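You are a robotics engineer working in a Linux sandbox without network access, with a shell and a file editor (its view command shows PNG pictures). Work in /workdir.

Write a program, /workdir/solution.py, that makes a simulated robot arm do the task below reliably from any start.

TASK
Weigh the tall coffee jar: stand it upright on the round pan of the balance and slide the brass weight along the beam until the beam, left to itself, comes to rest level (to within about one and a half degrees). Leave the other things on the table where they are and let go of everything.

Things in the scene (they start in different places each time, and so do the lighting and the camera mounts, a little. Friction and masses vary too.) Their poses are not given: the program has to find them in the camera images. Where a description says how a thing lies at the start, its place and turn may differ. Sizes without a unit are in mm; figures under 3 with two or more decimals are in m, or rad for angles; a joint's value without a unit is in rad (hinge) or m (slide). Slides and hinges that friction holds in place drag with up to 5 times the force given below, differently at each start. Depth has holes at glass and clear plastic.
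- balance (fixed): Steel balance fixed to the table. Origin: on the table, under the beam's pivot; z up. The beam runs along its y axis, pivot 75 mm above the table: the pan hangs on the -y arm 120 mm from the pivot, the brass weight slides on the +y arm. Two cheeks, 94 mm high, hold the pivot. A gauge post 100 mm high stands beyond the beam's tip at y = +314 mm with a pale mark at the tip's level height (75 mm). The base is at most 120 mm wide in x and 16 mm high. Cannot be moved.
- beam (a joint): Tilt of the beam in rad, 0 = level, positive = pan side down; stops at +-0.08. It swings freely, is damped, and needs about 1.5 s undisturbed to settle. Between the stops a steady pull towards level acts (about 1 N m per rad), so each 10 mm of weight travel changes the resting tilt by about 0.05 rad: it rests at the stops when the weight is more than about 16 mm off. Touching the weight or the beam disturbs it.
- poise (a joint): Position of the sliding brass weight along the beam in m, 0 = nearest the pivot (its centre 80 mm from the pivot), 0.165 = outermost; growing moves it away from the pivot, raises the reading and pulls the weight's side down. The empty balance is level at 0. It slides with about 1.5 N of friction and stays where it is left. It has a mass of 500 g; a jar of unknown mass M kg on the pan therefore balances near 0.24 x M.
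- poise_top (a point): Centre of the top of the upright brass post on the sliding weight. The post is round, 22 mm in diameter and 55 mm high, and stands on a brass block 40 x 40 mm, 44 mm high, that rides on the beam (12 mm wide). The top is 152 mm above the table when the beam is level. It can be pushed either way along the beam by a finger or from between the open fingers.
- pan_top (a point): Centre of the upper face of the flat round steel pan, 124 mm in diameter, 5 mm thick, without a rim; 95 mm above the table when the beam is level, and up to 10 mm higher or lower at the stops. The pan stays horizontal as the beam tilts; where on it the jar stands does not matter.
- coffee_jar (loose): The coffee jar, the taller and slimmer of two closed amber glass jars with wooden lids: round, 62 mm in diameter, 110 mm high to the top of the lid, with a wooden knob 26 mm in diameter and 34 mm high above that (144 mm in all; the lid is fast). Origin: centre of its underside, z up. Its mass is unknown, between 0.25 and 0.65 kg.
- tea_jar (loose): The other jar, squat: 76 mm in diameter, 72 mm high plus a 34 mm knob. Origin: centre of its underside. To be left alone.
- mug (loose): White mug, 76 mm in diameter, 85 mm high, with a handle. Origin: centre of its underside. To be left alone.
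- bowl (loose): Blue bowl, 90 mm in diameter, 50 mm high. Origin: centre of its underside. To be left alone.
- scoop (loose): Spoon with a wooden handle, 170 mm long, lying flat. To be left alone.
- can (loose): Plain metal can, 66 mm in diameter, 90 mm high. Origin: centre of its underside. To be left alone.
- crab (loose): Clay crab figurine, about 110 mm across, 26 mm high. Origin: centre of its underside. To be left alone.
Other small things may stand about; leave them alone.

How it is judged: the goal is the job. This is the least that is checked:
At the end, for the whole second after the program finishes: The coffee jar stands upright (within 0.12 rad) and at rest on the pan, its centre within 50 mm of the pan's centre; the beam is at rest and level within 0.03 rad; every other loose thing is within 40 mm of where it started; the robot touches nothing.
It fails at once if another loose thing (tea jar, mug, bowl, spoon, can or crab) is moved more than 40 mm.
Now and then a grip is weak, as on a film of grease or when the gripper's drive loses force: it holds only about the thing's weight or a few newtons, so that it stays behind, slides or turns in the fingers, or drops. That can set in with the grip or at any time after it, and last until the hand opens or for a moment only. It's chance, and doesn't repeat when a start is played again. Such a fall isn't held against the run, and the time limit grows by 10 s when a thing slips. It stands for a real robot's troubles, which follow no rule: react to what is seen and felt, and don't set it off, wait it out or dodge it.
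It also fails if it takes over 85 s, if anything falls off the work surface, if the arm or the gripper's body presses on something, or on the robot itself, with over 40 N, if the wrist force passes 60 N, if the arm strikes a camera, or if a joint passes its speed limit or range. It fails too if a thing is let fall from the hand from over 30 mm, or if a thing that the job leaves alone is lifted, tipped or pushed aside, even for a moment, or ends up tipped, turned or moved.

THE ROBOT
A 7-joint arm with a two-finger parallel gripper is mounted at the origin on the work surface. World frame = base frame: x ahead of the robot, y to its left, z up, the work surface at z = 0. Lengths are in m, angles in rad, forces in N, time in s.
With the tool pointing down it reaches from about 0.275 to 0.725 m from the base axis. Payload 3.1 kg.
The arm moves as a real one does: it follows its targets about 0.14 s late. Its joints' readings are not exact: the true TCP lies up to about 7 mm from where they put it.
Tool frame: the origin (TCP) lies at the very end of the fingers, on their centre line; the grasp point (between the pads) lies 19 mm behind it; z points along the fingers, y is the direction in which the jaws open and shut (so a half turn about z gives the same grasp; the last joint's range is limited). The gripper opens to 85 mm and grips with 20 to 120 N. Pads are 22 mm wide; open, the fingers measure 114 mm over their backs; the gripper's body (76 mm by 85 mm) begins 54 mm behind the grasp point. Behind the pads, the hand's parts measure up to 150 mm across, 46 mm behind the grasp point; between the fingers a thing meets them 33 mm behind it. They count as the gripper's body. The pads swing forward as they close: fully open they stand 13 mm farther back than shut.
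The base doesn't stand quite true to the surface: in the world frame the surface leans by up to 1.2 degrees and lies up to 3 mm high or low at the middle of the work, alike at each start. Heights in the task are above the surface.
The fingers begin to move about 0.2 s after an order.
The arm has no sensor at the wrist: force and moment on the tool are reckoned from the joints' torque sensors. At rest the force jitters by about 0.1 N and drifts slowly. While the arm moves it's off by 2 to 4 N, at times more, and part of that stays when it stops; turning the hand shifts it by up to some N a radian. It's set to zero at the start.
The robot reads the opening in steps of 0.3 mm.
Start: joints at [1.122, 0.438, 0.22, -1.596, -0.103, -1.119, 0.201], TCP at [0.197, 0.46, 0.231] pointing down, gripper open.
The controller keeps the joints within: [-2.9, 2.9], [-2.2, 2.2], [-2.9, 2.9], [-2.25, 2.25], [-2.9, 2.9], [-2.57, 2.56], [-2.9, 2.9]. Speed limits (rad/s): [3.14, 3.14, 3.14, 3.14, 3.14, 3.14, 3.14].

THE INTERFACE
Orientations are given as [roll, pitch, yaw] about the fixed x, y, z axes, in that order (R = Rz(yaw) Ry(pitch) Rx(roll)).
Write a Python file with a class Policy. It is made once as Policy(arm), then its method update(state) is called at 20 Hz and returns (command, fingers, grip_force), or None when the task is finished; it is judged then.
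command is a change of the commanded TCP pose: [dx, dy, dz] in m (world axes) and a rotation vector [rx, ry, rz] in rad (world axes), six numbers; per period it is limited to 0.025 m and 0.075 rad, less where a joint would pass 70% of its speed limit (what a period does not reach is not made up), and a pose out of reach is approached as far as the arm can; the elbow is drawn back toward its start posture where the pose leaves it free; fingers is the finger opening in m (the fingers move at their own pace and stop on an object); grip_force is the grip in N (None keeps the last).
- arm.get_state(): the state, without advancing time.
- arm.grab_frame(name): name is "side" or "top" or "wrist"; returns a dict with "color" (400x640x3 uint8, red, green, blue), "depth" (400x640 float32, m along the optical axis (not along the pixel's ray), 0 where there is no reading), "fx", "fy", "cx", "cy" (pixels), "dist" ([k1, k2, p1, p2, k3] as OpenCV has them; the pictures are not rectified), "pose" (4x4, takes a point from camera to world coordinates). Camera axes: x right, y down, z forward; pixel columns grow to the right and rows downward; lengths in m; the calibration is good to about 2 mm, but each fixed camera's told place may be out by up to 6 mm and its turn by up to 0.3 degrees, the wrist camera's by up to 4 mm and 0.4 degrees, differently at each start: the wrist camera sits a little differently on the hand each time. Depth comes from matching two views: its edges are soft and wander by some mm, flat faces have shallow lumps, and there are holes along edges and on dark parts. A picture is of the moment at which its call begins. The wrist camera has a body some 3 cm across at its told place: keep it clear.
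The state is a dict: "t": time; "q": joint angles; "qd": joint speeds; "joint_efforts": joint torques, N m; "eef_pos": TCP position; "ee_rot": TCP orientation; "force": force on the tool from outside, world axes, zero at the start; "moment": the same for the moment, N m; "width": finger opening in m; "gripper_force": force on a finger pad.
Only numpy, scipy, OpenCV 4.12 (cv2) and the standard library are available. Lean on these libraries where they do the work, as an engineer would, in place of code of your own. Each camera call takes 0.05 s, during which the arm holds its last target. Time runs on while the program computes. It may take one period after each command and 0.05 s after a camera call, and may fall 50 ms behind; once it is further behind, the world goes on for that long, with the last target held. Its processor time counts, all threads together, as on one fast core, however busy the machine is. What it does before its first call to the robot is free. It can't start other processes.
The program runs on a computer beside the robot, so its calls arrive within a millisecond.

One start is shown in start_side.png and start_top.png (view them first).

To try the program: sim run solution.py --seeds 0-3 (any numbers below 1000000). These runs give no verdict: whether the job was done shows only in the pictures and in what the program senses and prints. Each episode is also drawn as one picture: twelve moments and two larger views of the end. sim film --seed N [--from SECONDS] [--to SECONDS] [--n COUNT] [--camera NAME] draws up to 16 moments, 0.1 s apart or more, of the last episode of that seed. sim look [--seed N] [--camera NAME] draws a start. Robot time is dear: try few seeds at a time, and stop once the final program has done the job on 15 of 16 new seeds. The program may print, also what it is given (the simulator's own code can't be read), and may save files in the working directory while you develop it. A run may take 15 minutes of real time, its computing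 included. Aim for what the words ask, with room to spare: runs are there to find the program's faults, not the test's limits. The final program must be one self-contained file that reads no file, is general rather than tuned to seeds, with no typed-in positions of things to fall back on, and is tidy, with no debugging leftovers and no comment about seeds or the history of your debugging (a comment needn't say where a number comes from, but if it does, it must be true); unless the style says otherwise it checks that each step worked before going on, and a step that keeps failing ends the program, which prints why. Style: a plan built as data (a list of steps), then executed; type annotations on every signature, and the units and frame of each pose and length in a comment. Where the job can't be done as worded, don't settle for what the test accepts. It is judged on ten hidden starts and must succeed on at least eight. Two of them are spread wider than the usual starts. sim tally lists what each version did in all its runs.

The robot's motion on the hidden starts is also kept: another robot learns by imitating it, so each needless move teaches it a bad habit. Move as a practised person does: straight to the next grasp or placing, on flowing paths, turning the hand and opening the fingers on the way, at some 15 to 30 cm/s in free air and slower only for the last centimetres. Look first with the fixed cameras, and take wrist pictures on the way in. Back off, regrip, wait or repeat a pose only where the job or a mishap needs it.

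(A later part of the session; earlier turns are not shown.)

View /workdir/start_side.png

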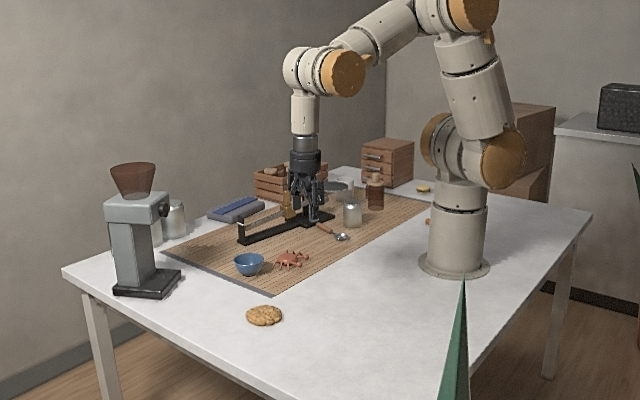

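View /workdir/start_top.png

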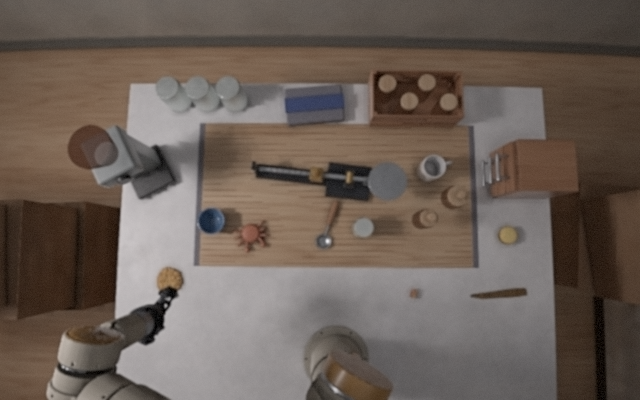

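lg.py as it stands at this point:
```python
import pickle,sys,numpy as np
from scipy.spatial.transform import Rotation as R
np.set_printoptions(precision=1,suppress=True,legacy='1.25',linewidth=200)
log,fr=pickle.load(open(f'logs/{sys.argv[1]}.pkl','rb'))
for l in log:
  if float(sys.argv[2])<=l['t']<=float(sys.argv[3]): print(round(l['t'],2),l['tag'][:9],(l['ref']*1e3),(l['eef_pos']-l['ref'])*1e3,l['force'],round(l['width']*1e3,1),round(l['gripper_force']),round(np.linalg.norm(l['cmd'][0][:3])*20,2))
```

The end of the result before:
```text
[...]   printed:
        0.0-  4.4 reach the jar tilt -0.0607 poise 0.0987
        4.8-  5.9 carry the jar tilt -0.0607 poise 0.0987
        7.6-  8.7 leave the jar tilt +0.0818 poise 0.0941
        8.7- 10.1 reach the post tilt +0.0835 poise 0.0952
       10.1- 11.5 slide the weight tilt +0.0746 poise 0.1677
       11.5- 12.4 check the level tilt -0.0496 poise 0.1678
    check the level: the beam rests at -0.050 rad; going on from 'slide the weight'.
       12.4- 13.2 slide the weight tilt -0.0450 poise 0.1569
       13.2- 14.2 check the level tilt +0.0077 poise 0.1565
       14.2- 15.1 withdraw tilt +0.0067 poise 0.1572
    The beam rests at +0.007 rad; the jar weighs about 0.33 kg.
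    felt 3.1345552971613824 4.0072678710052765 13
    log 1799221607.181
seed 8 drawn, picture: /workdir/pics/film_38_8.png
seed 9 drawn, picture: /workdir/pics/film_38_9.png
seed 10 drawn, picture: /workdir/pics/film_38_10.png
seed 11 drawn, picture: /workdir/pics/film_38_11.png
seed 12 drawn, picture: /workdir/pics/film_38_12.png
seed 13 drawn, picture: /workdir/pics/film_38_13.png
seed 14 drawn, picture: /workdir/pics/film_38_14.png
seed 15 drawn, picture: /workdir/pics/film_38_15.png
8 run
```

```bash
cd /workdir; python3 lg.py 1799221597.541 4.7 7.5; sim film --seed 13 --from 4.5 --to 15 --n 16 --camera wrist
cat > w.py <<'E'
import pickle,numpy as np
np.set_printoptions(precision=2,suppress=True,legacy='1.25',linewidth=200)
T={'1799221551.869':.1520,'1799221551.867':.1610,'1799221552.174':.1570,'1799221552.311':.2130,'1799221592.196':.149,'1799221597.914':.1733,'1799221607.181':.1585,
'1799221039.543':.1598,'1799221039.628':.1972,'1799221039.487':None}
import os
rows=[]
for n,p in T.items():
    log,fr=pickle.load(open(f'logs/{n}.pkl' if os.path.exists(f'logs/{n}.pkl') else f'old/{n}.pkl','rb'))
    tag=np.array([l['tag'] for l in log]);F=np.array([l['force'][2] for l in log]);z=np.array([l['eef_pos'][2] for l in log])
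    if p is None: p=.1893 if log[int(np.nonzero(tag=='grip the jar')[0][0])]['t']>4.5 else .1595
    W=(p-.08)/.24*9.81
    I=lambda t:np.nonzero(tag==t)[0]
    a=F[I('reach the jar')[-40:]];c=F[I('carry the jar')[9:]];sd=I('set the jar down');d=F[sd[z[sd]>z[sd[-1]]+.023]]
    lv=np.r_[I('leave the jar'),I('reach the post')];e=F[lv[:22]];g=F[lv[22:]];e2=F[lv[6:]]
    cd=np.r_[c,d]
    rows.append([np.r_[a,e].mean()-c.mean()-W,np.r_[a,e].mean()-cd.mean()-W,np.r_[a,e,g].mean()-cd.mean()-W,np.r_[a,e2].mean()-cd.mean()-W,e2.mean()-cd.mean()-W,a.mean()-cd.mean()-W,np.r_[a,e2].mean()-d.mean()-W,g.mean()-d.mean()-W,np.r_[F[I('reach the jar')],e2].mean()-cd.mean()-W,np.r_[a,e2].mean()-cd[4:].mean()-W])
    print(n,round(W,2),np.array(rows[-1]),len(c),len(d))
rows=np.array(rows);print(rows.mean(0),rows.std(0))
E
python3 w.py
```

```text
4.71 grip the  [ 439.3 -263.6  117.9] [-0.1 -0.8  0.4] [2.8 3.  0.6] 40.0 0 0.0
4.76 grip the  [ 439.3 -263.6  117.9] [-0.3 -0.5 -0.2] [2.9 2.9 0.7] 32.6 0 0.0
4.81 grip the  [ 439.3 -263.6  117.9] [-0.5 -0.2 -0.8] [3.8 4.7 8.9] 25.3 17 0.0
4.86 carry the [ 439.3 -263.6  119.2] [-0.4 -0.5 -2. ] [ 2.6  6.3 15.5] 24.6 45 0.03
4.91 carry the [ 439.3 -263.6  121.5] [-0.2 -0.6 -4.3] [ 3.1  6.1 16.2] 24.6 45 0.04
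4.96 carry the [ 439.3 -263.6  125.8] [-0.2 -0.5 -8.6] [ 3.5  5.  11.1] 24.6 45 0.09
5.01 carry the [ 439.3 -263.6  131.9] [ -0.3  -0.5 -14.6] [ 3.7  3.1 -1.7] 24.6 44 0.12
5.06 carry the [ 439.3 -263.6  139.8] [ -0.2  -0.2 -21.9] [ 4.1  2.9 -3.9] 24.6 44 0.16
5.11 carry the [ 438.9 -263.6  120.9] [0. 0. 0.] [ 5.   1.9 -1.6] 25.3 17 0.38
5.16 carry the [ 439.  -263.6  120. ] [-2.1  0.8  5.7] [ 3.   3.  -1.1] 25.3 13 0.02
5.21 carry the [ 439.2 -263.6  118.5] [-1.5 -0.1 12. ] [2.1 3.7 2. ] 25.3 11 0.03
5.26 carry the [ 439.3 -263.6  117.9] [ 0.8 -1.6 12.4] [1.7 2.5 3.7] 25.3 11 0.01
5.31 carry the [ 439.3 -263.6  117.9] [ 1.5 -1.8  9. ] [2.1 2.6 1.9] 25.3 12 0.0
5.36 carry the [ 439.3 -263.6  117.9] [ 1.6 -1.7  6.6] [2.6 1.7 3.1] 25.3 13 0.0
5.41 carry the [ 439.3 -263.6  117.9] [ 0.6 -1.   3.8] [2.5 2.  1.8] 25.3 15 0.0
5.46 carry the [ 439.3 -263.6  117.9] [ 0.  -0.7  2.3] [2.3 1.7 2. ] 25.3 16 0.0
5.51 carry the [ 439.3 -263.6  117.9] [ 0.1 -0.7  1.8] [2.5 2.4 2.2] 25.6 14 0.0
5.56 carry the [ 439.3 -263.6  117.9] [ 0.2 -0.7  1.4] [2.9 2.  2.3] 25.6 13 0.0
5.61 carry the [ 439.3 -263.6  117.9] [ 0.2 -0.7  1. ] [2.9 1.7 2.5] 25.6 13 0.0
5.66 carry the [ 439.3 -263.6  117.9] [ 0.1 -0.7  0.5] [3.1 1.7 2.1] 25.6 13 0.0
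5.71 carry the [ 439.3 -263.6  117.9] [-0.2 -0.3 -0. ] [3.7 2.6 1. ] 31.4 0 0.0
5.76 carry the [ 438.8 -263.6  117.4] [0. 0. 0.] [4.1 2.8 1.1] 38.8 0 0.01
5.81 carry the [ 438.8 -263.6  117.4] [-0.1  0.  -0.3] [3.8 2.9 1.4] 45.3 0 0.0
5.91 carry the [ 438.8 -263.6  117.4] [-0.6  0.  -1.3] [3.  3.5 1.3] 45.9 0 0.0
5.96 carry the [ 438.8 -263.6  117.4] [-0.9  0.1 -1.6] [2.9 3.6 1.1] 45.9 0 0.0
6.01 reach the [ 438.9 -263.6  117.4] [-1.1  0.1 -1.8] [2.9 3.8 1. ] 45.9 0 0.0
6.53 reach the [ 438.9 -263.6  117.4] [-0.1 -0.4  0.2] [2.7 4.6 1.9] 45.9 0 0.0
6.58 reach the [ 438.9 -263.6  117.4] [-0.1 -0.4  0.2] [2.5 4.5 1.9] 45.9 0 0.0
6.62 reach the [ 438.9 -263.6  117.4] [-0.  -0.4  0.2] [2.7 4.6 1.3] 45.9 0 0.0
6.67 reach the [ 439.  -263.6  117.5] [-0.  -0.4  0.1] [2.2 4.1 1. ] 45.9 0 0.0
6.72 reach the [ 439.  -263.6  117.5] [-0.  -0.3  0.1] [2.4 4.1 0.9] 45.9 0 0.0
6.78 reach the [ 439.  -263.5  117.5] [-0.1 -0.3  0.1] [1.2 3.9 0.5] 45.9 0 0.0
6.83 reach the [ 439.1 -263.5  117.5] [-0.1 -0.3  0.1] [0.8 2.5 1.2] 45.9 0 0.0
6.88 reach the [ 439.1 -263.5  117.6] [-0.2 -0.4  0.2] [1.6 2.  1. ] 45.9 0 0.0
6.92 reach the [ 439.1 -263.5  117.6] [-0.2 -0.4  0.2] [1.8 2.9 0.8] 45.9 0 0.0
6.97 reach the [ 439.2 -263.5  117.6] [-0.3 -0.5  0.3] [2.  2.1 1. ] 45.9 0 0.0
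7.03 reach the [ 439.2 -263.5  117.6] [-0.3 -0.6  0.3] [3.6 2.3 1.6] 45.9 0 0.0
7.08 reach the [ 439.2 -263.4  117.7] [-0.3 -0.6  0.3] [4.7 2.5 1.3] 45.9 0 0.0
7.12 reach the [ 439.3 -263.4  117.7] [-0.3 -0.7  0.3] [4.9 2.  1.1] 45.9 0 0.0
7.17 reach the [ 439.3 -263.4  117.7] [-0.4 -0.7  0.3] [4.7 1.3 0.6] 45.9 0 0.0
7.22 reach the [ 439.3 -263.4  117.7] [-0.4 -0.7  0.3] [3.9 1.6 0. ] 45.9 0 0.0
7.28 reach the [ 439.4 -263.4  117.8] [-0.4 -0.7  0.4] [4.1 1.4 0.9] 45.9 0 0.0
7.33 reach the [ 439.4 -263.4  117.8] [-0.4 -0.7  0.4] [3.8 1.9 0.6] 45.9 0 0.0
7.38 reach the [ 439.5 -263.3  117.8] [-0.4 -0.8  0.4] [3.7 1.7 1.5] 45.9 0 0.0
7.42 reach the [ 439.5 -263.3  117.8] [-0.4 -0.8  0.4] [3.7 1.9 0.2] 45.9 0 0.0
7.47 reach the [ 439.5 -263.3  117.9] [-0.4 -0.8  0.4] [4.1 2.1 1.6] 45.9 0 0.0
picture: /workdir/pics/part_2_13.png
1799221551.869 2.94 [ 0.25  0.12  0.13  0.11  0.23 -0.01 -0.04 -0.01  0.01  0.04] 15 13
1799221551.867 3.31 [0.42 0.36 0.37 0.43 0.48 0.38 0.32 0.27 0.34 0.3 ] 25 13
1799221552.174 3.15 [ 0.11 -0.19 -0.03 -0.1  -0.12 -0.09 -0.65 -0.14 -0.21 -0.31] 24 13
1799221552.311 5.44 [ 0.02 -0.27 -0.16 -0.15 -0.2  -0.09 -0.46 -0.18 -0.25 -0.39] 15 14
1799221592.196 2.82 [-0.1  -0.12  0.13  0.06  0.47 -0.35  0.03  0.76 -0.15  0.01] 18 13
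1799221597.914 3.81 [0.22 0.38 0.28 0.22 0.13 0.32 0.61 0.44 0.07 0.18] 31 13
1799221607.181 3.21 [ 0.24 -0.11 -0.   -0.07  0.26 -0.42 -0.41 -0.1  -0.31 -0.34] 13 13
1799221039.543 3.26 [-0.88 -0.67 -0.57 -0.57 -0.24 -0.91 -0.38 -0.11 -0.57 -0.66] 13 14
1799221039.628 4.79 [-0.11 -0.2  -0.22 -0.17 -0.55  0.22 -0.3  -0.4  -0.22 -0.28] 22 14
1799221039.487 3.25 [ 0.22 -0.12 -0.09 -0.13  0.   -0.27 -0.49 -0.37 -0.07 -0.38] 15 14
[ 0.04 -0.08 -0.02 -0.04  0.05 -0.12 -0.18  0.02 -0.14 -0.18] [0.34 0.29 0.25 0.25 0.31 0.37 0.38 0.35 0.23 0.28]
```

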